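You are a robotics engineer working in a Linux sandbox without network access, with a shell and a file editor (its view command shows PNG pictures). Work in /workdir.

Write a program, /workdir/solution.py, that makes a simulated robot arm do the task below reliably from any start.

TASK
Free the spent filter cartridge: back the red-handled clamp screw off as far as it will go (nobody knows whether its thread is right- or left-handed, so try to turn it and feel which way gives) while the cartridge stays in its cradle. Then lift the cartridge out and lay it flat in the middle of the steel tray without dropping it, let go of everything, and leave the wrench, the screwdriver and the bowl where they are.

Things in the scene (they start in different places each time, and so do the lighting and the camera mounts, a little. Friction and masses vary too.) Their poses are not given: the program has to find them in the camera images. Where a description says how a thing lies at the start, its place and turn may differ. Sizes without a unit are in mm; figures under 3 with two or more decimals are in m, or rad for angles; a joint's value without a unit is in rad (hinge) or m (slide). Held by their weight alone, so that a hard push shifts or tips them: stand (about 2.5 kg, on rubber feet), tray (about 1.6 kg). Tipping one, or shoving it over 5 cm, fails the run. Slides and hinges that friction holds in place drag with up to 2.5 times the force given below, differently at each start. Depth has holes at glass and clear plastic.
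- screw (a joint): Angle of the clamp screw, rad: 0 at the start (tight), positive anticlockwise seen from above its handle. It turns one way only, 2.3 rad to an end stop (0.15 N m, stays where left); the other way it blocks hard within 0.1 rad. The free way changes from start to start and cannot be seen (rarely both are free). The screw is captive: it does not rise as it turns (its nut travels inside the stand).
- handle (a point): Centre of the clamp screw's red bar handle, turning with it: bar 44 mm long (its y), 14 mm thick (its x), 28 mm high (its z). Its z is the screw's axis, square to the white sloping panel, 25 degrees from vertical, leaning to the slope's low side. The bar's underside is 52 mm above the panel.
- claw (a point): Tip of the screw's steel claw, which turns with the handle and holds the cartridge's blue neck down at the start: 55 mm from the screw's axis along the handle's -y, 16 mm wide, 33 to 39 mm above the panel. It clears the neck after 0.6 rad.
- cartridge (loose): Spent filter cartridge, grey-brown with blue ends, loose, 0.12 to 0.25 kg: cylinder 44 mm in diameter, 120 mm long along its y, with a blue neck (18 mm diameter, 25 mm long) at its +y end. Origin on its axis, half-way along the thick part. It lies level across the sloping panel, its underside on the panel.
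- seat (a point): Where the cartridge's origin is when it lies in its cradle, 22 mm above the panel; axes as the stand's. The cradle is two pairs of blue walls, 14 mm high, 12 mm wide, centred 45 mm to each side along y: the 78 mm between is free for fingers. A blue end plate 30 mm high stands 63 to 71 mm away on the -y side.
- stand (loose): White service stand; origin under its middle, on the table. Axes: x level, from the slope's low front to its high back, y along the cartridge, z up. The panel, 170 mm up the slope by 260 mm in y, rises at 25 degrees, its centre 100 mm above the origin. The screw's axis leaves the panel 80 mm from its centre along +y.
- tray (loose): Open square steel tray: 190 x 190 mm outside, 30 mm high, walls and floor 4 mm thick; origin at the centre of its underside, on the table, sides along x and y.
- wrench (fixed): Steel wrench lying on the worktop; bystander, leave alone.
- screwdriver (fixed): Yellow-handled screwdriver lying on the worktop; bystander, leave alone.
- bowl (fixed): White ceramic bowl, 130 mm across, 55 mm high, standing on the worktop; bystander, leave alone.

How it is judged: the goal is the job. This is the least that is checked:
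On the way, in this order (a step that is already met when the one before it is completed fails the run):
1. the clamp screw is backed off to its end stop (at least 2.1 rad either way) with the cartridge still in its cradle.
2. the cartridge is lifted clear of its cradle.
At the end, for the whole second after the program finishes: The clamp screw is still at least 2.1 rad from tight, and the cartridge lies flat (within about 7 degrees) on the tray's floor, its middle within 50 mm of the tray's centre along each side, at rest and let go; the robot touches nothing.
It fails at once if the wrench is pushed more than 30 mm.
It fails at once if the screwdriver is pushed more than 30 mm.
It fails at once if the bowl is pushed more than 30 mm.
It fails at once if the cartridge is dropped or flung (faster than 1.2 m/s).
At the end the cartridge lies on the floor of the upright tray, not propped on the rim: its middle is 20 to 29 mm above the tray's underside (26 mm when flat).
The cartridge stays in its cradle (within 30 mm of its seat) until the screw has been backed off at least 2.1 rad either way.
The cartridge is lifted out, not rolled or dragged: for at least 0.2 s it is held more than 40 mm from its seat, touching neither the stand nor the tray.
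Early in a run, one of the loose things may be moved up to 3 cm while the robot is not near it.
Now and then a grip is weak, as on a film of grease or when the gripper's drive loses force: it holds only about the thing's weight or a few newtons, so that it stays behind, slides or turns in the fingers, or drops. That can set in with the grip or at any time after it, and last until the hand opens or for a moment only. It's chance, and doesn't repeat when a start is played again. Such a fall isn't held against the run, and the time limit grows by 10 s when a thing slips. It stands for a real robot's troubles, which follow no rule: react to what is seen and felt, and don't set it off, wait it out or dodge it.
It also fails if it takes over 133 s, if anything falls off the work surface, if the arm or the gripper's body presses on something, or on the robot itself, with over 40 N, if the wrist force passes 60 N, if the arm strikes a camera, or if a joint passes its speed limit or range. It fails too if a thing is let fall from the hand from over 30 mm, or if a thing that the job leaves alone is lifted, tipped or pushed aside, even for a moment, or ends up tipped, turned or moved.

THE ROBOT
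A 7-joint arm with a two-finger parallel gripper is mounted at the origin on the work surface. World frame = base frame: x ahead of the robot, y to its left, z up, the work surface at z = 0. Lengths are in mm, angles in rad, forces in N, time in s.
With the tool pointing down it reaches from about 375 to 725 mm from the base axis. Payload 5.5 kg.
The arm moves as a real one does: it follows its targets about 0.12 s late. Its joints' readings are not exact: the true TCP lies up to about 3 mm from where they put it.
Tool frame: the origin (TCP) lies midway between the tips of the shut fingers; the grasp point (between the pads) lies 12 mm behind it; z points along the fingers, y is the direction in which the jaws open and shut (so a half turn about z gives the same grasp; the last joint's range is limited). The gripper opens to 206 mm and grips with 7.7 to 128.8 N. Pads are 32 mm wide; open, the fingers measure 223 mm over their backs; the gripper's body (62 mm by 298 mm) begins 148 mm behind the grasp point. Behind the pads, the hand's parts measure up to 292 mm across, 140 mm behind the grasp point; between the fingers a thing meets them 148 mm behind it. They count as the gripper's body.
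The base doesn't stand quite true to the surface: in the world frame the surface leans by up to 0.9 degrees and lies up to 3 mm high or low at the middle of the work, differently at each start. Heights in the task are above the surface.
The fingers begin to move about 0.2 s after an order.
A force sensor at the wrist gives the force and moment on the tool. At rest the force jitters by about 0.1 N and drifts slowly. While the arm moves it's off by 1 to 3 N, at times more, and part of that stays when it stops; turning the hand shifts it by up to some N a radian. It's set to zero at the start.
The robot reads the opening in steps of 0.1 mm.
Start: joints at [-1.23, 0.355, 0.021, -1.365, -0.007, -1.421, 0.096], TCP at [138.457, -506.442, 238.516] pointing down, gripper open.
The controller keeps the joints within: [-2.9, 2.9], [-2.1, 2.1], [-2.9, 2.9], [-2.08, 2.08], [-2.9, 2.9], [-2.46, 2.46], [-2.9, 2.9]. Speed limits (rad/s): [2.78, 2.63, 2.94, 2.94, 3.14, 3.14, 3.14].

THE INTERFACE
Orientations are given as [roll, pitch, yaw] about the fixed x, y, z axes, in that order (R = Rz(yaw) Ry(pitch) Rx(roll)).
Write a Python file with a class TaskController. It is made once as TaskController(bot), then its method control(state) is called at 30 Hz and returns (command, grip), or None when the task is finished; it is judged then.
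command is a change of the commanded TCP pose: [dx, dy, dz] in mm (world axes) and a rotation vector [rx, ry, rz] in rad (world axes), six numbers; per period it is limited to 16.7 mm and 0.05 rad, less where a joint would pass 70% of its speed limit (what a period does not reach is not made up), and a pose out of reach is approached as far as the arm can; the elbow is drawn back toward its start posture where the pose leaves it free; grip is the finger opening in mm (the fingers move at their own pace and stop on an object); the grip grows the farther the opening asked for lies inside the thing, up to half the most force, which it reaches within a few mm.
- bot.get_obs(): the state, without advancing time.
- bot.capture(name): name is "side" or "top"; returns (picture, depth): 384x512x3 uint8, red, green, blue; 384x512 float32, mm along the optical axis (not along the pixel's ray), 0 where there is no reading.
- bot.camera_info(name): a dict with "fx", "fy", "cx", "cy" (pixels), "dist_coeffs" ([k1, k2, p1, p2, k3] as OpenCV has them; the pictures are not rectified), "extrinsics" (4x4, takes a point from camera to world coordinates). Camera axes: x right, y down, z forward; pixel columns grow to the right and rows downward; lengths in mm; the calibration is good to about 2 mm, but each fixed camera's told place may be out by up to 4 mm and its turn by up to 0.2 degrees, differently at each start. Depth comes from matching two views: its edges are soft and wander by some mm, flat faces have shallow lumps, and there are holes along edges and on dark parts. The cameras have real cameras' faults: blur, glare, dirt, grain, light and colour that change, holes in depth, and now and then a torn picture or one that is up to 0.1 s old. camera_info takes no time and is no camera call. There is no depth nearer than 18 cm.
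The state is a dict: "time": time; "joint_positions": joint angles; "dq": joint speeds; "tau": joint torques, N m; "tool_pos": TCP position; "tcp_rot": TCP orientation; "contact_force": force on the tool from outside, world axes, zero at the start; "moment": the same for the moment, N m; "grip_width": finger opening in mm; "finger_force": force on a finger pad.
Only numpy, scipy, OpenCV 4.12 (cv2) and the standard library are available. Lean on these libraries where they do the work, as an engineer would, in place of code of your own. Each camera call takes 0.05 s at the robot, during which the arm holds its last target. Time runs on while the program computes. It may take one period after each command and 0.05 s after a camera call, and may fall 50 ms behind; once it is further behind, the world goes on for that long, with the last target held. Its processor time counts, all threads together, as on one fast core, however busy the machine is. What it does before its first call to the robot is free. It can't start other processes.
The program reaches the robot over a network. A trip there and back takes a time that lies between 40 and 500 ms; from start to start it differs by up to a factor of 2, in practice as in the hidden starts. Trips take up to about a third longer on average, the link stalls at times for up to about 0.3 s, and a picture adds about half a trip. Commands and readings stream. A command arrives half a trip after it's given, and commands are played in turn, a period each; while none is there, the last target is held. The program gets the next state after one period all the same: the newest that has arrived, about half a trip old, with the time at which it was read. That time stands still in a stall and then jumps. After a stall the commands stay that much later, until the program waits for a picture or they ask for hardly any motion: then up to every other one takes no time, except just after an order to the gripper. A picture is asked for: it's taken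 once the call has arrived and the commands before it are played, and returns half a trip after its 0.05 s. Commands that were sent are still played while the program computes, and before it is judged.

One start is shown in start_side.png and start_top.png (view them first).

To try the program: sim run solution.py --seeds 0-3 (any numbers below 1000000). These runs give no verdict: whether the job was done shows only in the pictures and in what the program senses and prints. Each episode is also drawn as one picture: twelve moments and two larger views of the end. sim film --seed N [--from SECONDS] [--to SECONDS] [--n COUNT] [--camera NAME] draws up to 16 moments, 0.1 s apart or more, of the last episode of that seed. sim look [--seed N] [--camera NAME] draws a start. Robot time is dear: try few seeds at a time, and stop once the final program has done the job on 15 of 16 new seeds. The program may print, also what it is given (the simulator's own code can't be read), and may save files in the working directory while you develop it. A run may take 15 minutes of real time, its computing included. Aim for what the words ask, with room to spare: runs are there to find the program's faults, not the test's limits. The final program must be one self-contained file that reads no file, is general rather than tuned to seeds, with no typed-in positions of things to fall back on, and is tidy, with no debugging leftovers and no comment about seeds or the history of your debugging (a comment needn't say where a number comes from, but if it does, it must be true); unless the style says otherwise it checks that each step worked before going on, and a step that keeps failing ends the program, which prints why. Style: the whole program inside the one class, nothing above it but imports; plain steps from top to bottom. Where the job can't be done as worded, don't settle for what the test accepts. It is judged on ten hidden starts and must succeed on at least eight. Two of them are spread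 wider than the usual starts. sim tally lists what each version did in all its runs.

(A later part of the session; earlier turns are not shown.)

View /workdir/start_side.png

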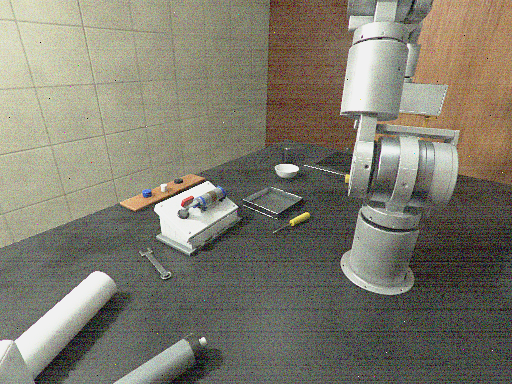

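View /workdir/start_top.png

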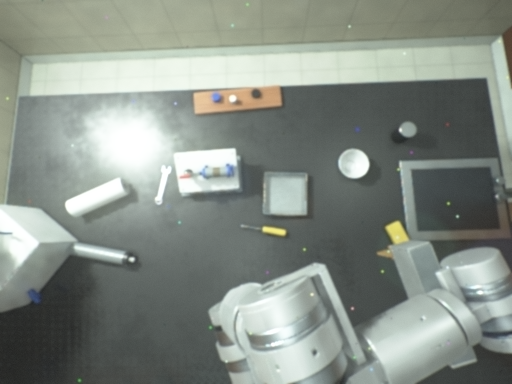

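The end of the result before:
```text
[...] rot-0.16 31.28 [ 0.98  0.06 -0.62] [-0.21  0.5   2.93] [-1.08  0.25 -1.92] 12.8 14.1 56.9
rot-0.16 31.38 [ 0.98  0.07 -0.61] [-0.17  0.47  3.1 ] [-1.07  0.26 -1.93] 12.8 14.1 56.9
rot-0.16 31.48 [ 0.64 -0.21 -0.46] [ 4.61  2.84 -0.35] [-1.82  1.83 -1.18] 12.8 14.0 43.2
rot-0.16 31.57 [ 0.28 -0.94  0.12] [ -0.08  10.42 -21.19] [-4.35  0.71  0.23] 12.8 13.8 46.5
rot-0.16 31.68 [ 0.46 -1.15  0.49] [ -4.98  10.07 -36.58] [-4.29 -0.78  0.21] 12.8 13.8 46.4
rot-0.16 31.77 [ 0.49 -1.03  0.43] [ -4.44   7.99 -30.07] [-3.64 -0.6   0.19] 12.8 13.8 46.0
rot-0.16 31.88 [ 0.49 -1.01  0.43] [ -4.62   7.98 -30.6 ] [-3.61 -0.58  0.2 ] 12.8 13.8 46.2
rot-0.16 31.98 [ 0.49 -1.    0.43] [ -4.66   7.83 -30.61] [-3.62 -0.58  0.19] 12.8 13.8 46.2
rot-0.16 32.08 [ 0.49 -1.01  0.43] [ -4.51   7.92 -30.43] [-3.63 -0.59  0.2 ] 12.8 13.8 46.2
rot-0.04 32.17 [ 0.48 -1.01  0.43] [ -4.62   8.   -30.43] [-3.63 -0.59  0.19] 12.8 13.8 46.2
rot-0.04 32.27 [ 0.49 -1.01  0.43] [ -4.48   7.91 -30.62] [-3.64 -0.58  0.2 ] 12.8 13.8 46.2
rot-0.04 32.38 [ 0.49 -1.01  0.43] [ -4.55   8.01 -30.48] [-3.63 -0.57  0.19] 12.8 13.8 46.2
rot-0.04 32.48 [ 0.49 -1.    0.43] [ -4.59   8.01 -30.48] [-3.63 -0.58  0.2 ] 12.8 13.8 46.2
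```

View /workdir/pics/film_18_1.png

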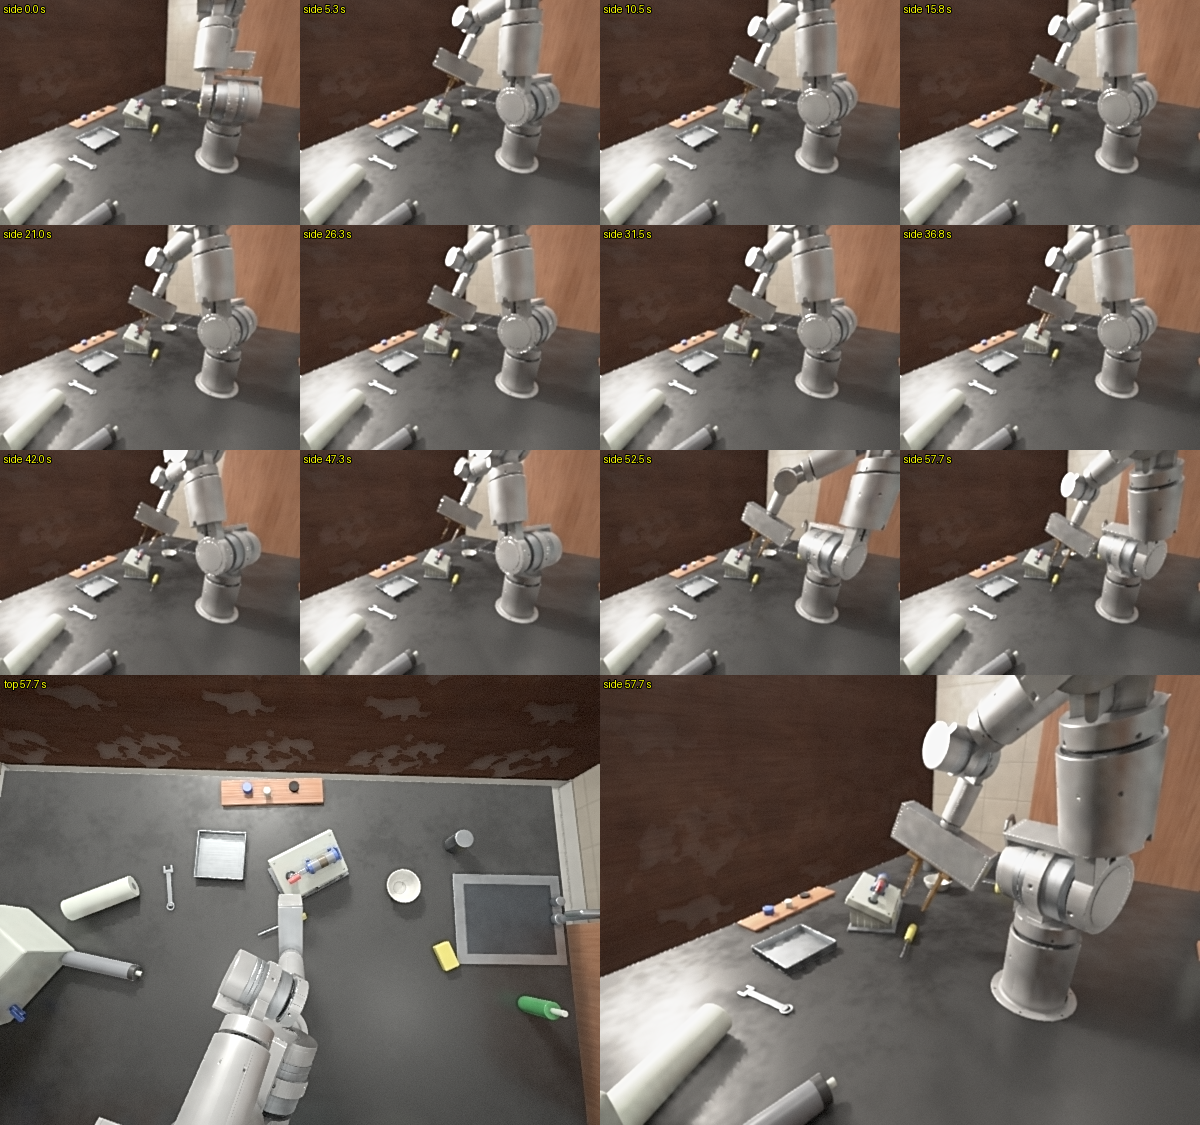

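```bash
cd /workdir; cat > lg.py <<'E'
import numpy as np,pickle,sys
from scipy.spatial.transform import Rotation as Ro
np.set_printoptions(suppress=True,linewidth=200,precision=2)
L=pickle.load(open('data/ex.pkl','rb'));p=L[0][0]['tool_pos'].copy();P=[]
for i,(st,c,g,tag) in enumerate(L):
    p=p+c[:3];P.append(p)
    if 49<st['time'] and i%5==0: print('%.2f'%st['time'],P[-19],st['tool_pos']-P[-19],st['joint_positions'],st['dq'])
    if tag=='top' and st['finger_force']>0 and st['time']<11.35: print((st['tool_pos']-[625.5,-98.2,95.25])@-Ro.from_euler('xyz',st['tcp_rot']).as_matrix()[:,2])
E
python3 lg.py
python3 -c "
import pickle,glob,cv2,numpy as np
fs=sorted(glob.glob('data/g*.pkl'));d=pickle.load(open(fs[10],'rb'))
cv2.imwrite('a.png',np.hstack([cv2.resize(d['side'][j][0][150:230,220:310,::-1],None,fx=8,fy=8,interpolation=0) for j in range(2)]))"
```

View /workdir/a.png

```text
83.74197294078115
83.62521603695885
83.56608489096911
83.51812245515549
83.49007655268336
49.15 [ 558.25 -134.38  235.99] [-19.09  15.9    1.64] [-0.36  0.12 -0.   -1.74  0.33 -0.98  0.71] [ 0.52 -0.57 -0.12 -0.66 -0.29  0.38  0.99]
49.31 [ 534.69 -111.67  239.04] [-19.94  16.03   1.47] [-0.28  0.02 -0.01 -1.85  0.27 -0.92  0.89] [ 0.54 -0.61 -0.   -0.65 -0.46  0.33  1.27]
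49.48 [509.63 -87.5  242.28] [-21.98  13.92   1.43] [-0.2  -0.08  0.01 -1.95  0.18 -0.87  1.12] [ 0.4  -0.57  0.25 -0.57 -0.53  0.2   1.36]
49.65 [486.08 -64.79 245.33] [-18.76  12.06   1.16] [-0.13 -0.17  0.05 -2.03  0.1  -0.85  1.34] [ 0.43 -0.41  0.15 -0.38 -0.49  0.07  1.21]
49.82 [466.88 -46.28 247.81] [-12.24   7.7    1.98] [ 0.01 -0.21  0.01 -2.07  0.   -0.84  1.54] [ 1.36 -0.08 -0.74  0.   -0.68  0.02  1.13]
49.98 [454.35 -34.2  249.44] [-4.7   3.8   2.59] [ 0.2  -0.21 -0.11 -2.07 -0.08 -0.84  1.66] [ 0.69  0.   -0.42  0.   -0.22 -0.    0.35]
50.14 [450. -30. 250.] [-0.69  2.63  2.19] [ 0.23 -0.21 -0.12 -2.07 -0.09 -0.84  1.68] [-0.07  0.    0.02  0.   -0.01 -0.    0.02]
50.31 [450. -30. 250.] [-0.26 -1.64  1.9 ] [ 0.22 -0.21 -0.12 -2.07 -0.09 -0.84  1.68] [-0.03  0.02 -0.   -0.   -0.    0.   -0.  ]
50.48 [450. -30. 250.] [-0.36 -2.13  0.58] [ 0.22 -0.2  -0.12 -2.07 -0.09 -0.84  1.68] [ 0.    0.01 -0.   -0.    0.    0.    0.  ]
50.64 [450. -30. 250.] [-0.35 -2.13  0.19] [ 0.22 -0.2  -0.12 -2.07 -0.09 -0.84  1.68] [ 0.  0. -0.  0.  0. -0. -0.]
50.81 [450. -30. 250.] [-0.32 -2.03  0.15] [ 0.22 -0.2  -0.12 -2.07 -0.09 -0.84  1.68] [ 0.01  0.    0.    0.    0.   -0.    0.  ]
50.98 [450. -30. 250.] [-0.22 -0.95  0.13] [ 0.22 -0.2  -0.12 -2.07 -0.09 -0.84  1.68] [ 0.01 -0.    0.   -0.   -0.01  0.   -0.  ]
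51.15 [450. -30. 250.] [-0.13 -0.38  0.15] [ 0.22 -0.2  -0.12 -2.07 -0.09 -0.84  1.68] [ 0.01  0.    0.    0.   -0.    0.    0.  ]
51.32 [450. -30. 250.] [ 0.43  0.81 -0.23] [ 0.25 -0.2  -0.14 -2.07 -0.1  -0.83  1.7 ] [ 0.43  0.04 -0.34  0.   -0.15  0.05  0.18]
51.48 [449.1  -30.   248.19] [-0.42 -0.69 -1.96] [ 0.37 -0.19 -0.23 -2.07 -0.14 -0.82  1.74] [ 1.08  0.08 -0.84 -0.   -0.33  0.09  0.43]
51.64 [446.49 -30.   242.98] [-1.21 -1.25 -3.42] [ 0.62 -0.18 -0.42 -2.07 -0.21 -0.81  1.85] [ 1.88  0.06 -1.4   0.   -0.56  0.06  0.78]
51.82 [442.5 -30.  235. ] [ 0.31  0.39 -2.34] [ 0.96 -0.17 -0.66 -2.07 -0.32 -0.81  1.99] [ 1.69 -0.   -1.18 -0.   -0.43 -0.    0.58]
51.98 [437.6  -30.   225.21] [4.69 4.53 1.53] [ 1.09 -0.17 -0.76 -2.07 -0.33 -0.8   2.02] [ 0.14  0.11 -0.19 -0.    0.06  0.13 -0.05]
52.15 [432.4  -30.   214.79] [9.64 0.68 4.44] [ 1.09 -0.14 -0.79 -2.07 -0.3  -0.77  1.99] [ 0.01  0.19 -0.25 -0.    0.2   0.13 -0.18]
52.31 [427.5 -30.  205. ] [12.93 -6.79  6.98] [ 1.11 -0.11 -0.84 -2.07 -0.27 -0.75  1.96] [ 0.15  0.15 -0.26 -0.    0.18  0.12 -0.16]
52.48 [423.51 -30.   197.02] [16.53 -5.86  9.77] [ 1.14 -0.09 -0.88 -2.07 -0.24 -0.74  1.94] [ 0.16  0.1  -0.17  0.    0.12  0.07 -0.1 ]
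52.63 [420.9  -30.   191.81] [19.18 -4.59 12.98] [ 1.15 -0.08 -0.89 -2.07 -0.23 -0.73  1.93] [ 0.09  0.02 -0.07 -0.    0.    0.02  0.  ]
52.81 [420. -30. 190.] [20.37 -3.88 14.78] [ 1.16 -0.08 -0.9  -2.07 -0.23 -0.73  1.93] [ 0.  0. -0.  0. -0.  0.  0.]
52.98 [420. -30. 190.] [20.35 -3.88 14.77] [ 1.16 -0.08 -0.9  -2.07 -0.23 -0.73  1.93] [-0. -0.  0. -0.  0.  0. -0.]
53.13 [420. -30. 190.] [20.35 -3.89 14.77] [ 1.16 -0.08 -0.9  -2.07 -0.23 -0.73  1.93] [ 0. -0. -0.  0. -0.  0.  0.]
53.31 [420. -30. 190.] [20.3  -3.81 14.73] [ 1.16 -0.08 -0.9  -2.07 -0.23 -0.73  1.93] [ 0.    0.   -0.    0.    0.01  0.    0.  ]
53.48 [420. -30. 190.] [20.25 -3.71 14.69] [ 1.16 -0.08 -0.9  -2.07 -0.23 -0.73  1.93] [-0.  0. -0. -0.  0. -0.  0.]
53.65 [420. -30. 190.] [20.24 -3.72 14.68] [ 1.16 -0.08 -0.9  -2.07 -0.23 -0.73  1.93] [ 0.  0. -0.  0. -0. -0. -0.]
53.82 [420. -30. 190.] [20.23 -3.71 14.67] [ 1.16 -0.08 -0.9  -2.07 -0.23 -0.73  1.93] [-0.    0.   -0.    0.    0.01  0.   -0.  ]
53.98 [420. -30. 190.] [15.57 -4.49  8.64] [ 1.2  -0.06 -0.95 -2.07 -0.2  -0.72  1.91] [ 0.17  0.11 -0.25  0.    0.06  0.04 -0.07]
54.15 [419.1  -30.   188.49] [14.62 -1.77  4.84] [ 1.25 -0.04 -1.   -2.07 -0.16 -0.71  1.89] [ 0.69  0.27 -0.72 -0.    0.32  0.12 -0.1 ]
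54.32 [416.49 -30.   184.15] [14.41 -2.61  2.74] [ 1.38  0.02 -1.14 -2.07 -0.09 -0.68  1.84] [ 0.61  0.46 -0.8   0.    0.78  0.22 -0.67]
54.48 [412.5 -30.  177.5] [13.79  0.6   2.1 ] [ 1.39  0.1  -1.2  -2.07  0.06 -0.65  1.7 ] [-0.26  0.5  -0.1   0.    0.96  0.16 -0.97]
54.65 [407.6  -30.   169.34] [13.31  1.2   0.72] [ 1.34  0.18 -1.22 -2.07  0.22 -0.63  1.53] [-0.32  0.44 -0.14 -0.    0.96  0.07 -1.01]
54.82 [402.4  -30.   160.66] [13.66 -0.37  1.23] [ 1.29  0.25 -1.25 -2.07  0.38 -0.62  1.36] [-0.28  0.39 -0.13  0.    0.87  0.   -0.94]
54.98 [397.5 -30.  152.5] [17.4  -1.79  3.49] [ 1.24  0.31 -1.27 -2.07  0.51 -0.62  1.22] [-0.23  0.32 -0.12 -0.    0.7  -0.03 -0.76]
55.15 [393.51 -30.   145.85] [18.56 -2.83  5.19] [ 1.21  0.35 -1.29 -2.07  0.6  -0.63  1.12] [-0.15  0.2  -0.08  0.    0.43 -0.07 -0.47]
55.31 [390.9  -30.   141.51] [19.3  -3.48  7.1 ] [ 1.2   0.37 -1.29 -2.07  0.65 -0.64  1.07] [-0.04  0.06 -0.03 -0.    0.11 -0.05 -0.12]
55.48 [390. -30. 140.] [18.57 -2.86  7.86] [ 1.2   0.38 -1.3  -2.07  0.65 -0.65  1.06] [-0.    0.   -0.    0.    0.01 -0.01 -0.01]
55.64 [390. -30. 140.] [17.99 -2.68  7.68] [ 1.19  0.38 -1.3  -2.07  0.65 -0.65  1.06] [-0.01 -0.   -0.    0.    0.   -0.01 -0.  ]
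55.82 [390. -30. 140.] [17.66 -3.22  7.63] [ 1.19  0.38 -1.3  -2.07  0.65 -0.65  1.06] [-0.01 -0.   -0.    0.    0.   -0.   -0.  ]
55.98 [390. -30. 140.] [17.51 -3.39  7.59] [ 1.19  0.38 -1.3  -2.07  0.65 -0.65  1.06] [-0.  0.  0. -0.  0. -0. -0.]
```

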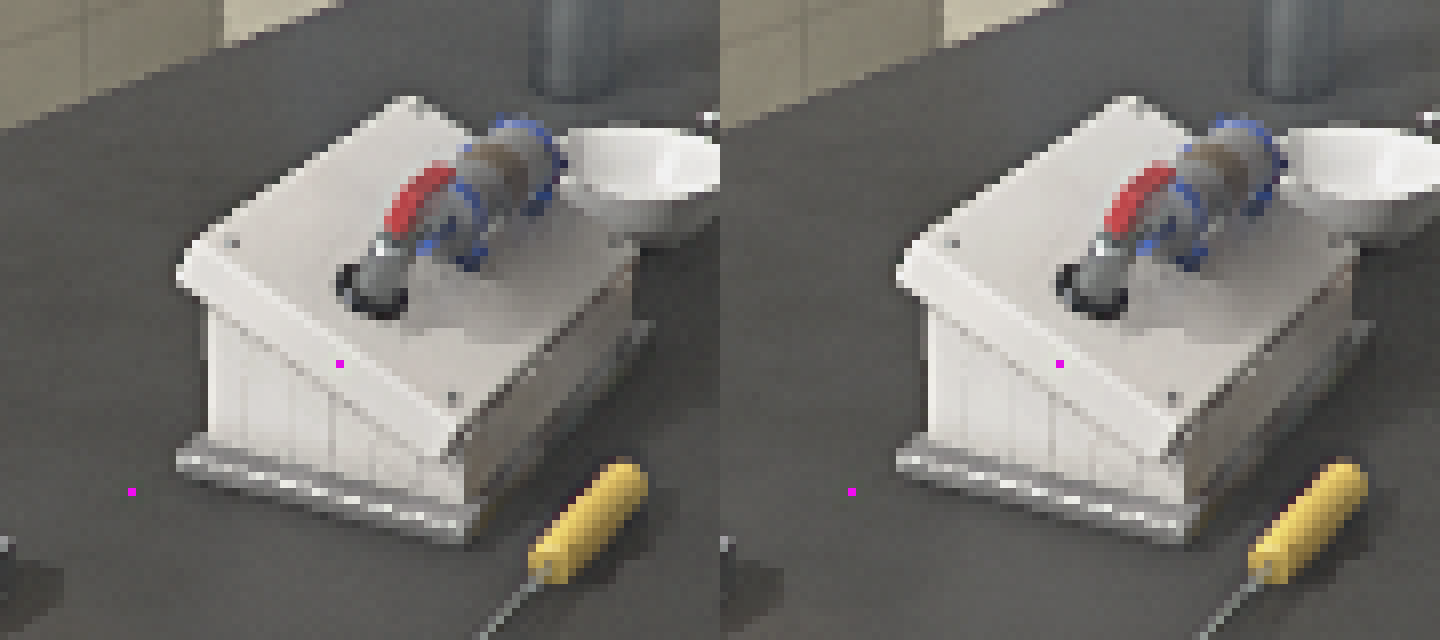

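```bash
cd /workdir; cat > solution.py <<'E'
import cv2
import numpy as np
from scipy.optimize import least_squares
from scipy.spatial.transform import Rotation
from scipy.special import expit


class TaskController:
    """Backs the clamp screw off, then moves the filter cartridge from its cradle to the tray.

    The job is a generator that yields one command per period. Lengths are in mm.
    A hand pose is (pos, up, yaw): the TCP, the unit vector from the fingertips towards the
    wrist, and the turn about that vector. Yaw is never wrapped, so it also counts the last
    joint's winding. The arm is stiff and its readings come late, so every contact is made
    slowly and with a light grip.
    """

    PERIOD = 1 / 30
    SLOPE = np.radians(25)
    PANEL_HALF = (85, 130)
    SCREW_Y = 80              # screw axis from the panel's centre
    BAR_LENGTH, BAR_THICK, BAR_TOP = 44, 14, 80
    BAR_GRIP_HEIGHT = 60      # fingertips above the panel while they hold the bar
    DIAMETER = 44             # of the cartridge
    TIP_DEPTH = 9             # fingertips below the cartridge's axis while they hold it
    TRAY_FLOOR = 4
    TRAVEL_HEIGHT = 215       # fingertips, so that a held cartridge clears the handle
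    SENSOR_LEVER = 0.35       # m, from the force sensor to the pads
    STOP_TORQUE = 0.55        # N m, above the screw's greatest drag
    WRIST_RANGE = 2.8         # usable range of the last joint

    class Failed(Exception):
        """A step cannot be done; the program ends."""

    class Slipped(Exception):
        """The cartridge is no longer between the fingers."""

    def __init__(self, bot):
        self.bot = bot
        self.state = bot.get_obs()
        self.stalled = 0          # periods since the last new reading
        self.empty = 0            # periods since the pads last felt anything
        self.carrying = False
        self.grip = self.state["grip_width"]
        self.yaw = self.state["tcp_rot"][2]
        self.pos, self.up, self.yaw = self.home = self.measured_pose()
        self.bias = np.zeros(3)   # felt minus seen position
        self.cameras = {name: self.camera_rays(name) for name in ("top", "side")}
        self.steps = self.job()

    def control(self, state):
        self.stalled = self.stalled + 1 if state["time"] == self.state["time"] else 0
        self.empty = self.empty + 1 if state["finger_force"] < 0.2 else 0
        self.state = state
        try:
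            return next(self.steps), self.grip
        except StopIteration:
            print("Done: the screw is backed off and the cartridge lies in the tray.")
        except self.Failed as why:
            print(f"Gave up at {state['time']:.0f} s: {why}.")
        return None

    # ------------------------------------------------------------------ the job

    def job(self):
        yield from self.hover_over_handle()
        yield from self.centre_on_handle()
        yield from self.back_off_screw()
        yield from self.go_home()
        self.survey(cartridge=True)
        for _ in range(4):
            try:
                yield from self.pick_cartridge()
                yield from self.lay_cartridge()
            except self.Slipped:
                print(f"The cartridge slipped at {self.state['time']:.0f} s.")
                self.carrying = False
            yield from self.go_home()
            self.survey(cartridge=True)
            if self.cartridge_lies_in_tray():
                return
        raise self.Failed("the cartridge keeps missing the middle of the tray")

    def hover_over_handle(self):
        """Find the stand and go above its handle; start over if it was moved meanwhile."""
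        for _ in range(3):
            self.survey()
            before = self.red_spot(self.side_picture)
            self.grip = self.BAR_LENGTH + 32
            normal = self.panel_axes[:, 2]
            yaw = self.yaw_along(self.panel_axes[:, 1], normal) - np.pi / 2
            yaw = self.nearest_half_turn(yaw, self.azimuth(self.panel))
            yield from self.glide(self.on_screw_axis(self.BAR_TOP + 70), normal, yaw)
            yield from self.arrive()
            after = self.red_spot(self.bot.capture("side")[0])
            if np.linalg.norm(after - before) < 1.3:
                return
            print("The handle is not where it was; looking again.")
            yield from self.go_home()
        raise self.Failed("the stand does not stay where it was seen")

    def centre_on_handle(self):
        """Feel the bar's ends, then its sides, to put the hand on the screw's axis."""
        for height in (self.BAR_TOP + 10, self.BAR_GRIP_HEIGHT):
            yield from self.glide(self.on_screw_axis(height), speed=70)
            yield from self.arrive()
        seen = self.pos
        if not (yield from self.centre_jaws(self.BAR_LENGTH, gap=9)):
            raise self.Failed("the handle's ends were not felt")
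        self.grip = self.BAR_LENGTH + 24
        yield from self.pause(0.3)
        yield from self.glide(yaw=self.yaw + np.copysign(np.pi / 2, self.wrist_angle()))
        yield from self.arrive()
        if not (yield from self.centre_jaws(self.BAR_THICK, gap=9)):
            raise self.Failed("the handle's sides were not felt")
        self.bias = self.pos - seen

    def back_off_screw(self):
        """Try the way the wrist has more room for; if that blocks, take the other."""
        way = np.copysign(1, self.wrist_angle())
        tight_yaw = self.yaw
        way_known = False
        for _ in range(7):
            yield from self.squeeze(self.BAR_THICK - 0.3)
            stopped, angle = yield from self.turn_screw(way, tight_yaw, way_known)
            self.grip = self.BAR_LENGTH + 20
            yield from self.pause(0.3)
            if stopped and way * angle > 2.15:
                print(f"The screw reached its end stop at {angle:+.2f} rad.")
                yield from self.wait_for_fingers()
                return
            angle -= way * 0.03
            if stopped and way * angle < 0.2:
                way, way_known = -way, not way_known
            wrist_at_stop = self.wrist_angle() - (way * 2.4 - angle)
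            if abs(wrist_at_stop) > self.WRIST_RANGE:
                tight_yaw -= way * np.pi
            yield from self.glide(yaw=tight_yaw + angle)
            yield from self.arrive()
            yield from self.wait_for_fingers()
            self.tare()
        raise self.Failed("the screw does not turn to its end stop")

    def turn_screw(self, way, tight_yaw, way_known):
        """Turn until the screw stops or a new grip is needed. Returns (stopped, screw angle).

        The hand creeps wherever a stop can come, and yields to forces across and along the axis.
        """
        creep, rate = 0.04, 0.0
        angle = self.measured_pose()[2] - tight_yaw
        while self.state["grip_width"] < self.BAR_THICK + 1.5:
            angle = self.measured_pose()[2] - tight_yaw
            across, along, torque = self.load()
            if -way * torque > self.STOP_TORQUE:
                return True, angle
            if way * angle > 2.5:
                raise self.Failed("the screw turns on past where its end stop should be")
            if -way * self.wrist_angle() > self.WRIST_RANGE:
                return False, angle
            wanted = creep
            if way_known or way * angle > 0.16:
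                wanted = np.clip(2 * (2.24 - way * (self.yaw - tight_yaw)), creep, 0.4)
            rate = min(wanted, rate + 0.5 * self.PERIOD)
            give = np.clip(0.05 * across + 0.025 * along * self.up, -1, 1)
            dt = self.safe_period()
            yield from self.step(self.pos + give * dt, self.up, self.yaw + way * rate * dt)
        print(f"The handle turned in the fingers at {self.state['time']:.0f} s.")
        return False, angle

    def pick_cartridge(self):
        """Grip the cartridge across its middle and lift it square to what it lies on."""
        centre, axis, support = self.cartridge
        centre = centre + self.bias
        # Leaning less than the panel does keeps the elbow off its limit.
        up = self.unit(np.cross(axis, np.cross(support + 0.67 * self.table_up, axis)))
        yaw = self.nearest_half_turn(self.yaw_along(axis, up), self.azimuth(centre))
        tips = centre - self.TIP_DEPTH * up
        self.grip = self.DIAMETER + 18
        yield from self.travel(tips + (self.TRAVEL_HEIGHT - tips[2]) / up[2] * up, up, yaw)
        yield from self.glide(tips + 45 * up, up, speed=200)
        yield from self.arrive()
        yield from self.glide(tips + 5 * up, speed=50)
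        yield from self.arrive()
        if (yield from self.lower_to_touch(5)):
            yield from self.glide(self.measured_pose()[0] + 3 * up)
            yield from self.arrive()
        if not (yield from self.centre_jaws(self.DIAMETER, gap=5)):
            raise self.Slipped
        yield from self.squeeze(self.DIAMETER - 1)
        self.carrying = True
        yield from self.glide(self.pos + 50 * support, speed=70)

    def lay_cartridge(self):
        """Set the cartridge down along a diagonal of the tray, where it has the most room."""
        centre, tray_yaw = self.tray
        # Of the two diagonals, take the one that keeps the long gripper body off the stand.
        to_stand = self.azimuth(self.panel - centre)
        yaw = max(tray_yaw + np.pi / 4, tray_yaw - np.pi / 4, key=lambda a: abs(np.cos(a - to_stand)))
        yaw = self.nearest_half_turn(yaw, (self.yaw + self.azimuth(centre)) / 2)
        up = self.table_up
        tips = centre + (self.TRAY_FLOOR + self.DIAMETER / 2 - self.TIP_DEPTH) * up
        tips[:2] += self.bias[:2]
        yield from self.travel(np.r_[tips[:2], self.TRAVEL_HEIGHT], up, yaw)
        yield from self.glide(tips + 50 * up, up, speed=200)
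        yield from self.arrive()
        self.grip = self.DIAMETER - 0.3
        yield from self.glide(tips + 8 * up, speed=45)
        yield from self.arrive()
        yield from self.lower_to_touch(16)
        self.carrying = False
        self.grip = self.DIAMETER + 18
        yield from self.wait_for_fingers()

    def cartridge_lies_in_tray(self):
        (centre, axis, _), (tray, tray_yaw) = self.cartridge, self.tray
        offset = Rotation.from_euler("z", -tray_yaw).apply(centre - tray)
        return max(abs(offset[:2])) < 42 and offset[2] < 33 and abs(axis @ self.table_up) < 0.1

    def go_home(self):
        """Back out along the fingers and clear the top camera's view."""
        rise = np.clip(self.TRAVEL_HEIGHT - self.pos[2], 0, 50)
        yield from self.glide(self.pos + rise * self.up, speed=100)
        yield from self.travel(*self.home)

    # ------------------------------------------------------------------ touch

    def tare(self):
        self.rest = self.state["contact_force"], self.state["moment"]

    def load(self):
        """Force across the hand (a vector), force along `up` and torque about it, since the tare.

        The force across is taken from the moment, which drifts far less as the hand turns.
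        """
        force, moment = self.state["contact_force"] - self.rest[0], self.state["moment"] - self.rest[1]
        return np.cross(self.up, moment) / self.SENSOR_LEVER, force @ self.up, moment @ self.up

    def centre_jaws(self, size, gap):
        """Close slowly until a pad touches, then centre on the thing. False if nothing is there."""
        self.tare()
        jaw = self.rotation(self.up, self.yaw).apply([0, 1, 0])
        self.grip = size + 2 * gap
        for _ in range(round((gap / 2 + 3) / self.PERIOD)):
            push = self.load()[0] @ jaw
            if abs(push) > 2.5 or self.state["finger_force"] > 3:
                pos, width = self.measured_pose()[0], self.state["grip_width"]
                offset = (pos - self.pos) @ jaw + np.copysign(max(width - size, 0) / 2, push)
                self.grip = max(width, size + 1)
                yield from self.glide(self.pos + offset * jaw)
                return True
            self.grip = max(self.grip - 4 * self.safe_period(), size - 0.5)
            yield from self.pause()
        return False

    def squeeze(self, width):
        """Close to just inside a thing the hand is centred on, and check that it is there."""
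        yield from self.arrive()
        self.grip = width
        for _ in range(round(2.5 / self.PERIOD)):
            yield from self.pause()
            if self.state["finger_force"] > 0.5 and self.state["grip_width"] < width + 1.3:
                break
        yield from self.pause(0.2)

    def lower_to_touch(self, distance):
        """Creep along the fingers until something is felt (True) or the distance is used up."""
        self.tare()
        while distance > 0:
            if self.load()[1] > 4:
                return True
            advance = 2.8 * self.safe_period()
            distance -= advance
            yield from self.step(self.pos - advance * self.up, self.up, self.yaw)
        for _ in range(round(0.7 / self.PERIOD)):
            if self.load()[1] > 4:
                return True
            yield from self.pause()
        return False

    def wait_for_fingers(self):
        for _ in range(round(3 / self.PERIOD)):
            if self.state["grip_width"] > self.grip - 6:
                return
            yield from self.pause()
        raise self.Failed("the fingers do not open")

    # ------------------------------------------------------------------ motion

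    def step(self, pos, up, yaw):
        """One period's command, to the given pose."""
        if self.carrying and self.empty > 5:
            raise self.Slipped
        turn = self.rotation(up, yaw) * self.rotation(self.up, self.yaw).inv()
        command = np.r_[pos - self.pos, turn.as_rotvec()]
        self.pos, self.up, self.yaw = pos, up, yaw
        yield command

    def pause(self, seconds=PERIOD):
        for _ in range(round(seconds / self.PERIOD)):
            yield from self.step(self.pos, self.up, self.yaw)

    def safe_period(self):
        """Time by which a feeling move may advance: none while the link stalls."""
        return self.PERIOD if self.stalled < 2 else 0.0

    def glide(self, pos=None, up=None, yaw=None, speed=430):
        """Move smoothly to a pose, on an arc around the base; speed is the peak, in mm/s."""
        start = np.r_[np.hypot(*self.pos[:2]), self.azimuth(self.pos), self.pos[2], self.up, self.yaw]
        change = np.zeros(7)
        if pos is not None:
            change[:3] = [np.hypot(*pos[:2]), self.azimuth(pos), pos[2]] - start[:3]
        if up is not None:
            change[3:6] = up - self.up
        if yaw is not None:
            change[6] = yaw - self.yaw
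        length = np.linalg.norm(change[:3] * [1, start[0] + max(change[0], 0), 1])
        angle = np.linalg.norm(change[3:])
        seconds = max(np.pi / 2 * max(length / speed, angle / 1.35), np.sqrt(length / 110), 0.1)
        count = int(np.ceil(seconds / self.PERIOD))
        for i in range(1, count + 1):
            now = start + change * (1 - np.cos(np.pi * i / count)) / 2
            point = np.array([now[0] * np.cos(now[1]), now[0] * np.sin(now[1]), now[2]])
            yield from self.step(point, self.unit(now[3:6]), now[6])

    def travel(self, pos, up, yaw):
        """Rise to travel height and swing across, leaning the hand outward to reach far places."""
        if self.pos[2] < self.TRAVEL_HEIGHT - 1:
            high = np.r_[self.pos[:2], self.TRAVEL_HEIGHT]
            yield from self.glide(high, self.lean_out(high, self.up), speed=250)
        yield from self.glide(pos, self.lean_out(pos, up), yaw)

    def lean_out(self, pos, up):
        outward = self.unit(np.r_[pos[:2], 0])
        excess = (pos @ outward - 690) / 470 + up @ outward
        return self.unit(up - max(excess, 0) * outward)

    def arrive(self):
        """Wait for the arm to reach its target, and make up for motion the controller dropped."""
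        goal = self.pos, self.up, self.yaw
        for _ in range(5):
            for _ in range(round(1.5 / self.PERIOD)):
                pos, up, yaw = self.measured_pose()
                if np.linalg.norm(pos - goal[0]) < 1.5 and np.linalg.norm(np.r_[up - goal[1], yaw - goal[2]]) < 0.008:
                    return
                yield from self.pause()
            self.pos, self.up, self.yaw = self.measured_pose()
            yield from self.glide(*goal, speed=40)
        raise self.Failed(f"the arm cannot reach {goal[0].round()}")

    # ------------------------------------------------------------------ geometry

    @staticmethod
    def unit(vector):
        return vector / np.linalg.norm(vector)

    @staticmethod
    def azimuth(vector):
        return np.arctan2(vector[1], vector[0])

    @staticmethod
    def nearest_half_turn(yaw, target):
        return yaw + np.pi * round((target - yaw) / np.pi)

    @staticmethod
    def tilt(up):
        """The shortest rotation from the vertical to `up`."""
        return Rotation.from_quat([-up[1], up[0], 0, 1 + up[2]])

    def rotation(self, up, yaw):
        return self.tilt(up) * Rotation.from_euler("xz", [np.pi, yaw])

    def yaw_along(self, direction, up):
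        """The yaw at which the pads lie along `direction`."""
        return self.azimuth(self.tilt(up).inv().apply(direction))

    def measured_pose(self):
        axes = Rotation.from_euler("xyz", self.state["tcp_rot"]).as_matrix()
        up = -axes[:, 2]
        yaw = self.yaw + (self.yaw_along(axes[:, 0], up) - self.yaw + np.pi) % (2 * np.pi) - np.pi
        return np.array(self.state["tool_pos"]), up, yaw

    def wrist_angle(self):
        """The last joint's angle; it falls as yaw rises."""
        return self.state["joint_positions"][6]

    def on_screw_axis(self, height):
        return self.panel + self.panel_axes @ [0, self.SCREW_Y, height]

    # ------------------------------------------------------------------ vision

    def camera_rays(self, name):
        """The camera's place, and each pixel's ray in world axes, per mm of depth."""
        info = self.bot.camera_info(name)
        matrix = np.array([[info["fx"], 0, info["cx"]], [0, info["fy"], info["cy"]], [0, 0, 1]])
        pixels = np.mgrid[:512, :384].T.reshape(-1, 1, 2).astype(np.float32)
        flat = cv2.undistortPoints(pixels, matrix, np.asarray(info["dist_coeffs"])).reshape(384, 512, 2)
        pose = np.asarray(info["extrinsics"])
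        return pose[:3, 3], np.dstack([flat, np.ones((384, 512))]) @ pose[:3, :3].T

    def survey(self, cartridge=False):
        """Locate things from above, until two pictures in a row agree on where they are."""
        eye, rays = self.cameras["top"]
        last, trouble = None, "things keep moving"
        for _ in range(7):
            depth = self.bot.capture("top")[1]
            self.points = eye + rays * np.where(depth > 0, depth, np.nan)[..., None]
            try:
                self.find_table()
                self.find_stand()
                self.find_tray()
                places = [self.on_screw_axis(0), self.tray[0]]
                if cartridge:
                    self.find_cartridge()
                    places.append(self.cartridge[0])
            except self.Failed as why:
                last, trouble = None, why
                continue
            if last is not None and np.linalg.norm(np.array(places) - last, axis=1).max() < 5:
                return
            last = places
            if not cartridge:
                self.side_picture = self.bot.capture("side")[0]
                self.note_bystanders()
        raise self.Failed(trouble)

    @staticmethod
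    def fit_plane(points, tolerances):
        """z = a x + b y + c, dropping outliers in rounds. Returns (a, b, c) and the inliers."""
        terms = np.c_[points[:, :2], np.ones(len(points))]
        keep = np.ones(len(points), bool)
        for tolerance in tolerances:
            plane = np.linalg.lstsq(terms[keep], points[keep, 2], rcond=None)[0]
            keep = abs(terms @ plane - points[:, 2]) < tolerance
        return plane, points[keep]

    @staticmethod
    def blobs(mask, least):
        """The mask's connected parts of at least so many pixels, largest first."""
        _, labels, stats, _ = cv2.connectedComponentsWithStats(mask.astype(np.uint8))
        areas = stats[1:, cv2.CC_STAT_AREA]
        return [labels == i + 1 for i in np.argsort(-areas) if areas[i] >= least]

    def find_table(self):
        x, y, z = self.points.transpose(2, 0, 1)
        self.zone = (x > 200) & (abs(y) < 560) & (np.hypot(x, y) < 880)
        low = self.points[self.zone & (abs(z) < 25)][::3]
        if len(low) < 1000:
            raise self.Failed("the work surface is not seen")
        self.table, _ = self.fit_plane(low, (15, 10, 7, 7))
        self.table_up = self.unit(np.r_[-self.table[:2], 1])
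        self.height = z - self.points[..., :2] @ self.table[:2] - self.table[2]
        # At mid reach the surface is near z = 0, so most of the height seen there is camera error.
        self.sink = 0.6 * (self.table @ [550, 0, 1])

    def find_stand(self):
        """Find the sloping panel by its plane, then fit its outline within that plane."""
        for blob in self.blobs(self.zone & (self.height > 58) & (self.height < 200), 1200):
            plane, face = self.fit_plane(self.points[blob], (20, 12, 8, 6, 6, 6))
            rise = plane[:2] - self.table[:2]
            if len(face) > 800 and abs(np.arctan(np.linalg.norm(rise)) - self.SLOPE) < 0.07:
                break
        else:
            raise self.Failed("the stand is not seen")

        def axes(yaw):
            return (self.tilt(self.table_up) * Rotation.from_euler("ZY", [yaw, -self.SLOPE])).as_matrix()

        def centre(xy):
            return np.r_[xy, (level - normal[:2] @ xy) / normal[2]]

        def misfit(guess):
            local = abs((hits - centre(guess[:2])) @ axes(guess[2])[:, :2])
            return expit((self.PANEL_HALF - local + guess[3]) / 3).prod(axis=1) - covered

        eye, rays = self.cameras["top"]
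        normal, middle = axes(self.azimuth(rise))[:, 2], face.mean(axis=0)
        level = middle @ normal
        near = np.linalg.norm(self.points[..., :2] - middle[:2], axis=2) < 220
        hits = eye + rays[near] * ((level - eye @ normal) / (rays[near] @ normal))[:, None]
        covered = np.clip(1 + (self.points[near] @ normal - level + 5) / 25, 0, 1)
        fit = least_squares(misfit, [*middle[:2], self.azimuth(rise), 0], x_scale=[1, 1, 0.01, 1]).x
        if abs(fit[3]) > 6:
            raise self.Failed("the stand's outline has the wrong size")
        self.panel, self.panel_axes = centre(fit[:2]) - [0, 0, self.sink], axes(fit[2])

    def find_tray(self):
        """Match a square ridge, the tray's rim, against a plan view of the low things."""
        cell, corner, size = 3.0, np.array([200, -560]), (230, 375)
        tall = cv2.dilate((self.height > 36).astype(np.uint8), np.ones((5, 5))) > 0
        use = self.zone & ~tall & (self.height > -20)
        index = (self.points[use][:, :2] - corner) / cell
        total, count = (
            cv2.GaussianBlur(np.histogram2d(*index.T, size, [(0, size[0]), (0, size[1])], weights=w)[0], (0, 0), 1)
            for w in (np.clip(self.height[use], -5, 16), None))
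        plan = (total / (count + 0.02)).astype(np.float32)

        def match(yaw):
            u, v = np.mgrid[-52:53, -52:53] * cell
            ring = np.maximum(abs(u * np.cos(yaw) + v * np.sin(yaw)), abs(v * np.cos(yaw) - u * np.sin(yaw)))
            rim, beside = abs(ring - 93) < 4, abs(abs(ring - 93) - 16) < 4
            score = cv2.filter2D(plan, -1, rim / rim.sum() - beside / beside.sum(), borderType=cv2.BORDER_CONSTANT)
            return score.max(), yaw, np.unravel_index(score.argmax(), size)

        _, rough, _ = max(match(yaw) for yaw in np.radians(np.arange(0, 90, 6)))
        score, yaw, peak = max(match(rough + turn) for turn in np.radians([-3, -1.5, 0, 1.5, 3]))
        if score < 4.5:
            raise self.Failed("the tray is not seen")
        xy = corner + (np.array(peak) + 0.5) * cell
        self.tray = np.r_[xy, self.table @ [*xy, 1] - self.sink], yaw

    def panel_view(self):
        """The top camera's points in the panel's frame, and how far they lie outside the panel in plan."""
        offsets = self.points - self.panel - [0, 0, self.sink]
        uphill = np.cross(self.panel_axes[:, 1], self.table_up)
        local = offsets @ self.panel_axes
        beyond = np.maximum(abs(offsets @ uphill) - self.PANEL_HALF[0] * np.cos(self.SLOPE),
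                            abs(local[..., 1]) - self.PANEL_HALF[1])
        return local, beyond

    def note_bystanders(self):
        """Remember what stands on the table beside the stand, so as not to take it for the cartridge."""
        standing = (self.height > 28) & (self.panel_view()[1] > 25)
        self.bystanders = cv2.dilate(standing.astype(np.uint8), np.ones((3, 3))) > 0

    def find_cartridge(self):
        """Find the cartridge's crest on the panel, the table or the tray: (centre, axis, support's normal)."""
        local, beyond = self.panel_view()
        off_screw = np.hypot(local[..., 0], local[..., 1] - self.SCREW_Y) > 45
        for support, height, region in (
                (self.panel_axes[:, 2], local[..., 2], (beyond < 10) & off_screw),
                (self.table_up, self.height, (beyond > 8) & self.zone & ~self.bystanders)):
            mask = (region & (height > 35) & (height < 85)).astype(np.uint8)
            mask = cv2.morphologyEx(cv2.medianBlur(mask, 3), cv2.MORPH_OPEN, np.ones((4, 4)), anchor=(1, 1))
            for blob in self.blobs(mask, 100):
                crest = self.points[blob & region]
                middle = crest.mean(axis=0)
                axis = np.linalg.svd(crest - middle, full_matrices=False)[2][0]
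                if abs(axis @ support) < 0.07:
                    axis = self.unit(axis - (axis @ support) * support)
                side = self.unit(np.cross(support, axis))
                top = np.cross(axis, side)
                along, across, above = ((crest - middle) @ np.c_[axis, side, top]).T
                if 95 < np.ptp(along) < 160 and 18 < np.ptp(across) < 60:
                    summit = np.median(above[abs(across) < 7])
                    centre = middle + (summit - self.DIAMETER / 2) * top - [0, 0, self.sink]
                    self.cartridge = centre, axis, support
                    return
        raise self.Failed("the cartridge is not seen lying anywhere")

    def red_spot(self, picture):
        """Pixel of the red handle in a side picture, looked for around its expected place."""
        eye, rays = self.cameras["side"]
        miss = np.cross(rays, self.on_screw_axis(self.BAR_TOP - 14) - eye)
        near = np.linalg.norm(miss, axis=2) < 48 * np.linalg.norm(rays, axis=2)
        red, green, blue = cv2.medianBlur(picture, 3)[near].T.astype(float)
        redness = (red - green - np.maximum(green - blue, 0)) / (red + green + blue + 60)
        low, high = np.median(redness), np.sort(redness)[-8]
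        weights = np.clip((redness - low) / (high - low + 1e-6) - 0.4, 1e-9, 0.4)
        return np.average(np.argwhere(near), axis=0, weights=weights)
E
cat > off.py <<'E'
import numpy as np,pickle,glob,time
from solution import TaskController as T
np.set_printoptions(precision=1,suppress=True,linewidth=200)
class Bot:
    def __init__(s,d): s.d=d;s.n={'top':0,'side':0}
    def get_obs(s): return s.d['st']
    def camera_info(s,c): return s.d['info'][c]
    def capture(s,c):
        s.n[c]+=1;return s.d[c][s.n[c]%len(s.d[c])]
for f in sorted(glob.glob('data/g*.pkl')):
    d=pickle.load(open(f,'rb'));b=Bot(d);c=T(b);t=time.time()
    c.survey();t=time.time()-t;c.survey(True)
    ce,ax,su=c.cartridge
    print(b.n['top'],'%.2f'%t,c.panel,'tray',c.tray[0],'r%.0f'%np.hypot(*c.tray[0][:2]),round(np.degrees(c.tray[1])),'cart',(ce-c.panel)@c.panel_axes,np.degrees(ax@c.panel_axes[:,[0,2]]),c.red_spot(d['side'][0][0])-c.red_spot(d['side'][1][0]),'sink %.1f'%c.sink)
E
sed 's/        if score < 4.5:/        print("%.1f"%score,end=" ")\n&/' solution.py > /tmp/solution.py; cp off.py /tmp/; python3 /tmp/off.py
```

```text
10.3 10.1 10.3 10.3 4 1.20 [626.  -98.5  97.8] tray [660.5 263.5  -1.9] r711 -2 cart [  6.3 -45.9  19.1] [2. 0.] [ 0.1 -0. ] sink -2.0
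9.2 9.4 9.2 9.5 4 1.06 [505.4  80.8 102.3] tray [ 702.5 -168.5   -0.2] r722 79 cart [  5.  -36.   21.3] [3.2 0. ] [-0.  0.] sink 1.5
9.9 10.0 10.1 10.2 4 0.85 [ 633.9 -200.7   99.3] tray [627.5 257.5  -0.7] r678 83 cart [  2.4 -41.2  19.2] [-0. -0.] [ 0.1 -0.1] sink -3.3
9.1 9.1 9.1 8.8 4 0.67 [599.3  63.4 101.6] tray [ 558.5 -255.5   -1. ] r614 4 cart [  3.1 -42.7  19.1] [-0.7  0. ] [-0.1  0. ] sink 1.0
9.5 9.8 9.5 9.8 4 0.98 [ 630.  -291.3   95.3] tray [624.5 110.5   1. ] r634 79 cart [  3.9 -39.9  20.2] [-0.4 -0. ] [0.1 0.1] sink -0.7
9.0 9.0 9.0 9.0 4 0.88 [575.  136.9  99.2] tray [ 621.5 -150.5   -1.1] r639 -3 cart [  7.6 -45.   20. ] [-0.4  0. ] [-0.1  0. ] sink -0.7
9.4 9.5 9.4 9.5 4 0.72 [ 594.7 -148.6   99.4] tray [552.5 155.5   3.5] r574 8 cart [  3.7 -40.1  21.3] [1.1 0. ] [0.1 0. ] sink 2.4
9.3 9.0 9.3 9.0 4 0.66 [579.6 169.2  99.1] tray [ 603.5 -240.5   -0.3] r650 83 cart [  4.9 -38.7  19.9] [-1.1  0. ] [-0.  0.] sink -0.5
10.1 9.8 10.1 9.8 4 0.73 [561.5  61.9 101.1] tray [ 672.5 -222.5   -3.4] r708 8 cart [ -0.2 -38.   20.1] [ 1.1 -0. ] [ 0. -0.] sink -0.1
9.4 9.4 9.4 9.4 4 0.89 [536.4  97.3 100.9] tray [ 528.5 -207.5    1.1] r568 87 cart [  3.1 -40.   19.3] [ 0.3 -0. ] [0. 0.] sink 0.5
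9.5 9.4 9.5 9.4 4 0.65 [ 522.  -172.4  101.7] tray [642.5 230.5  -1.7] r683 9 cart [  6.  -39.8  19.2] [-0.5  0. ] [-0.  0.] sink 1.1
9.3 9.4 9.3 9.4 4 0.72 [496.  155.6  97.7] tray [ 681.5 -213.5   -0.2] r714 81 cart [  3.2 -37.   19.8] [0. 0.] [-0.4 -0.1] sink -2.9
9.3 9.6 9.3 9.6 4 0.67 [ 530.5 -103.5  100.2] tray [510.5 218.5  -2.5] r555 81 cart [  3.6 -44.5  20.6] [-5.1 -0. ] [-0.  0.] sink -1.4
9.7 9.6 9.7 9.6 4 0.64 [599.3 -86.5 101.6] tray [621.5 299.5   3.3] r690 79 cart [  3.6 -41.5  19.6] [-2.1  0. ] [-0. -0.] sink 2.8
9.6 9.6 9.6 9.6 4 0.68 [673.7 -58.3 100.3] tray [561.5 239.5  -1.3] r610 4 cart [  6.8 -40.9  19.6] [-0.2 -0. ] [ 0. -0.] sink -0.5
9.2 9.5 9.2 9.5 4 1.08 [527.2 115.7 103.1] tray [ 531.5 -240.5   -2.7] r583 87 cart [  0.9 -40.1  19.6] [ 0.7 -0. ] [-0.   0.1] sink 0.2
```

```bash
cd /workdir; python3 - <<'E'
s=open('solution.py').read()
a=s.index("                crest = self.points[blob & region]");b=s.index('        raise self.Failed("the cartridge is not seen')
s=s[:a]+'''                crest = self.points[blob & region] - [0, 0, self.sink]
                spread = (crest - crest.mean(axis=0)) @ np.linalg.svd(crest - crest.mean(axis=0), False)[2].T
                if 95 < np.ptp(spread[:, 0]) < 160 and 18 < np.ptp(spread[:, 1]) < 60:
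                    self.cartridge = *self.fit_cartridge(crest, support), support
                    return
        raise self.Failed("the cartridge is not seen lying anywhere")

    def fit_cartridge(self, crest, support):
        """Centre and axis of the cylinder under the crest points."""
        radius, middle = self.DIAMETER / 2, crest.mean(axis=0)
        rough = np.linalg.svd(crest - middle, full_matrices=False)[2][0]
        side = self.unit(np.cross(support, rough))
        across = np.c_[side, np.cross(rough, side)]

        def cylinder(guess):
            return middle + across @ guess[:2], self.unit(rough + across @ guess[2:] / 60)

        def misfit(guess):
            centre, axis = cylinder(guess)
            return np.linalg.norm(np.cross(crest - centre, axis), axis=1) - radius

        centre, axis = cylinder(least_squares(misfit, [0, -radius, 0, 0], loss="soft_l1", f_scale=3).x)
        # In the cradle, the stand gives the line it lies on more exactly.
        x, y, z = (centre - self.panel) @ self.panel_axes
        if abs(x) < 8 and abs(z - radius) < 6 and abs(axis @ self.panel_axes[:, 1]) > 0.99:
            return self.panel + self.panel_axes @ [0, y, radius], self.panel_axes[:, 1]
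        if abs(axis @ support) < 0.07:
            axis = self.unit(axis - (axis @ support) * support)
        return centre, axis
'''+s[s.index("\n    def red_spot"):]
s=s.replace("cell, corner, size = 3.0, np.array([200, -560]), (230, 375)","cell, corner, size = 4.0, np.array([200, -560]), (170, 280)").replace("np.mgrid[-52:53, -52:53]","np.mgrid[-40:41, -40:41]").replace("(0, 0), 1)\n","(0, 0), 0.8)\n")
s=s.replace("score = cv2.filter2D(plan, -1, rim / rim.sum() - beside / beside.sum(), borderType=cv2.BORDER_CONSTANT)","kernel = np.float32(rim / rim.sum() - beside / beside.sum())\n            score = cv2.filter2D(plan, -1, kernel, borderType=cv2.BORDER_CONSTANT)")
open('solution.py','w').write(s)
E
sed 's/        if score < 4.5:/        print("%.1f"%score,end=" ")\n&/; s/        if abs(x) < 8 and/        print(np.array([x,y,z]),np.degrees(axis@self.panel_axes[:,[0,2]]),end=" ")\n&/' solution.py > /tmp/solution.py; python3 /tmp/off.py | cut -c1-170;  python3 -m cProfile -s cumtime off.py | grep solution | head -12
```

```text
10.3 10.1 10.2 [ -2.6 -45.1  22.2] [-0.3 -0.7] 10.1 [ -1.4 -46.1  21.1] [ 2.4 -2.1] 4 0.73 [626.  -98.5  97.8] tray [662.  262.   -1.9] r712 -2 cart [ -0.  -46.1  22. ] [
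8.9 9.2 8.9 [ -2.5 -37.5  21.8] [-0.1  0.5] 9.4 [ -1.6 -36.6  21.7] [2.4 0.7] 4 0.68 [505.4  80.8 102.3] tray [ 702.  -170.    -0.3] r722 79 cart [  0.  -36.6  22. ] [-0.
9.7 9.9 9.9 [ -2.4 -39.7  19.8] [-1.9  1.3] 10.2 [ -2.3 -41.8  20.3] [-1.8  2. ] 4 0.71 [ 633.9 -200.7   99.3] tray [630.  258.   -0.7] r681 83 cart [ -0.  -41.8  22. ] [
9.1 9.0 9.2 [ -1.1 -44.3  20.4] [1.2 0.8] 9.0 [ -2.  -42.6  20.2] [ 1.7 -0.6] 4 0.93 [599.3  63.4 101.6] tray [ 558. -254.   -1.] r613 4 cart [  0.  -42.6  22. ] [-0.  0.
9.4 9.7 9.4 [ -3.6 -41.4  22.1] [-1.5  1.7] 9.7 [ -0.8 -40.1  21. ] [-1.1  0.7] 4 0.63 [ 630.  -291.3   95.3] tray [626. 110.   1.] r636 79 cart [ -0.  -40.1  22. ] [ 0. 
8.7 8.7 8.7 [  0.3 -44.6  21.9] [-0.7 -1.2] 8.7 [ -0.6 -45.   22.2] [-2.4  0.5] 4 0.64 [575.  136.9  99.2] tray [ 622.  -150.    -1.1] r640 -3 cart [ -0. -45.  22.] [-0. 
9.4 9.4 9.4 [ -0.4 -40.   21.1] [-2.4  2.8] 9.4 [ -0.1 -40.8  22.4] [-0.3  1.2] 4 0.63 [ 594.7 -148.6   99.4] tray [554.  154.    3.5] r575 8 cart [  0.  -40.8  22. ] [-0
8.9 8.9 8.9 8.9 8.9 8.9 8.9 
       15    0.504    0.034   10.382    0.692 solution.py:400(survey)
       35    0.091    0.003    7.072    0.202 solution.py:486(find_tray)
      700    0.129    0.000    6.805    0.010 solution.py:497(match)
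      560    0.004    0.000    5.109    0.009 solution.py:505(<genexpr>)
       35    0.215    0.006    1.764    0.050 solution.py:455(find_stand)
      210    0.002    0.000    1.702    0.008 solution.py:506(<genexpr>)
        8    0.001    0.000    0.859    0.107 solution.py:38(__init__)
       16    0.293    0.018    0.855    0.053 solution.py:391(camera_rays)
     1500    0.459    0.000    0.840    0.001 solution.py:471(misfit)
        1    0.000    0.000    0.836    0.836 solution.py:1(<module>)
       14    0.059    0.004    0.438    0.031 solution.py:526(find_cartridge)
       28    0.389    0.014    0.434    0.015 solution.py:512(panel_view)
Traceback (most recent call last):
  File "/tmp/off.py", line 12, in <module>
    c.survey();t=time.time()-t;c.survey(True)
    ~~~~~~~~^^
  File "/tmp/solution.py", line 424, in survey
    raise self.Failed(trouble)
solution.TaskController.Failed: things keep moving
Traceback (most recent call last):
  File "off.py", line 12, in <module>
    c.survey();t=time.time()-t;c.survey(True)
    ~~~~~~~~^^
  File "/workdir/solution.py", line 424, in survey
    raise self.Failed(trouble)
solution.TaskController.Failed: things keep moving
```

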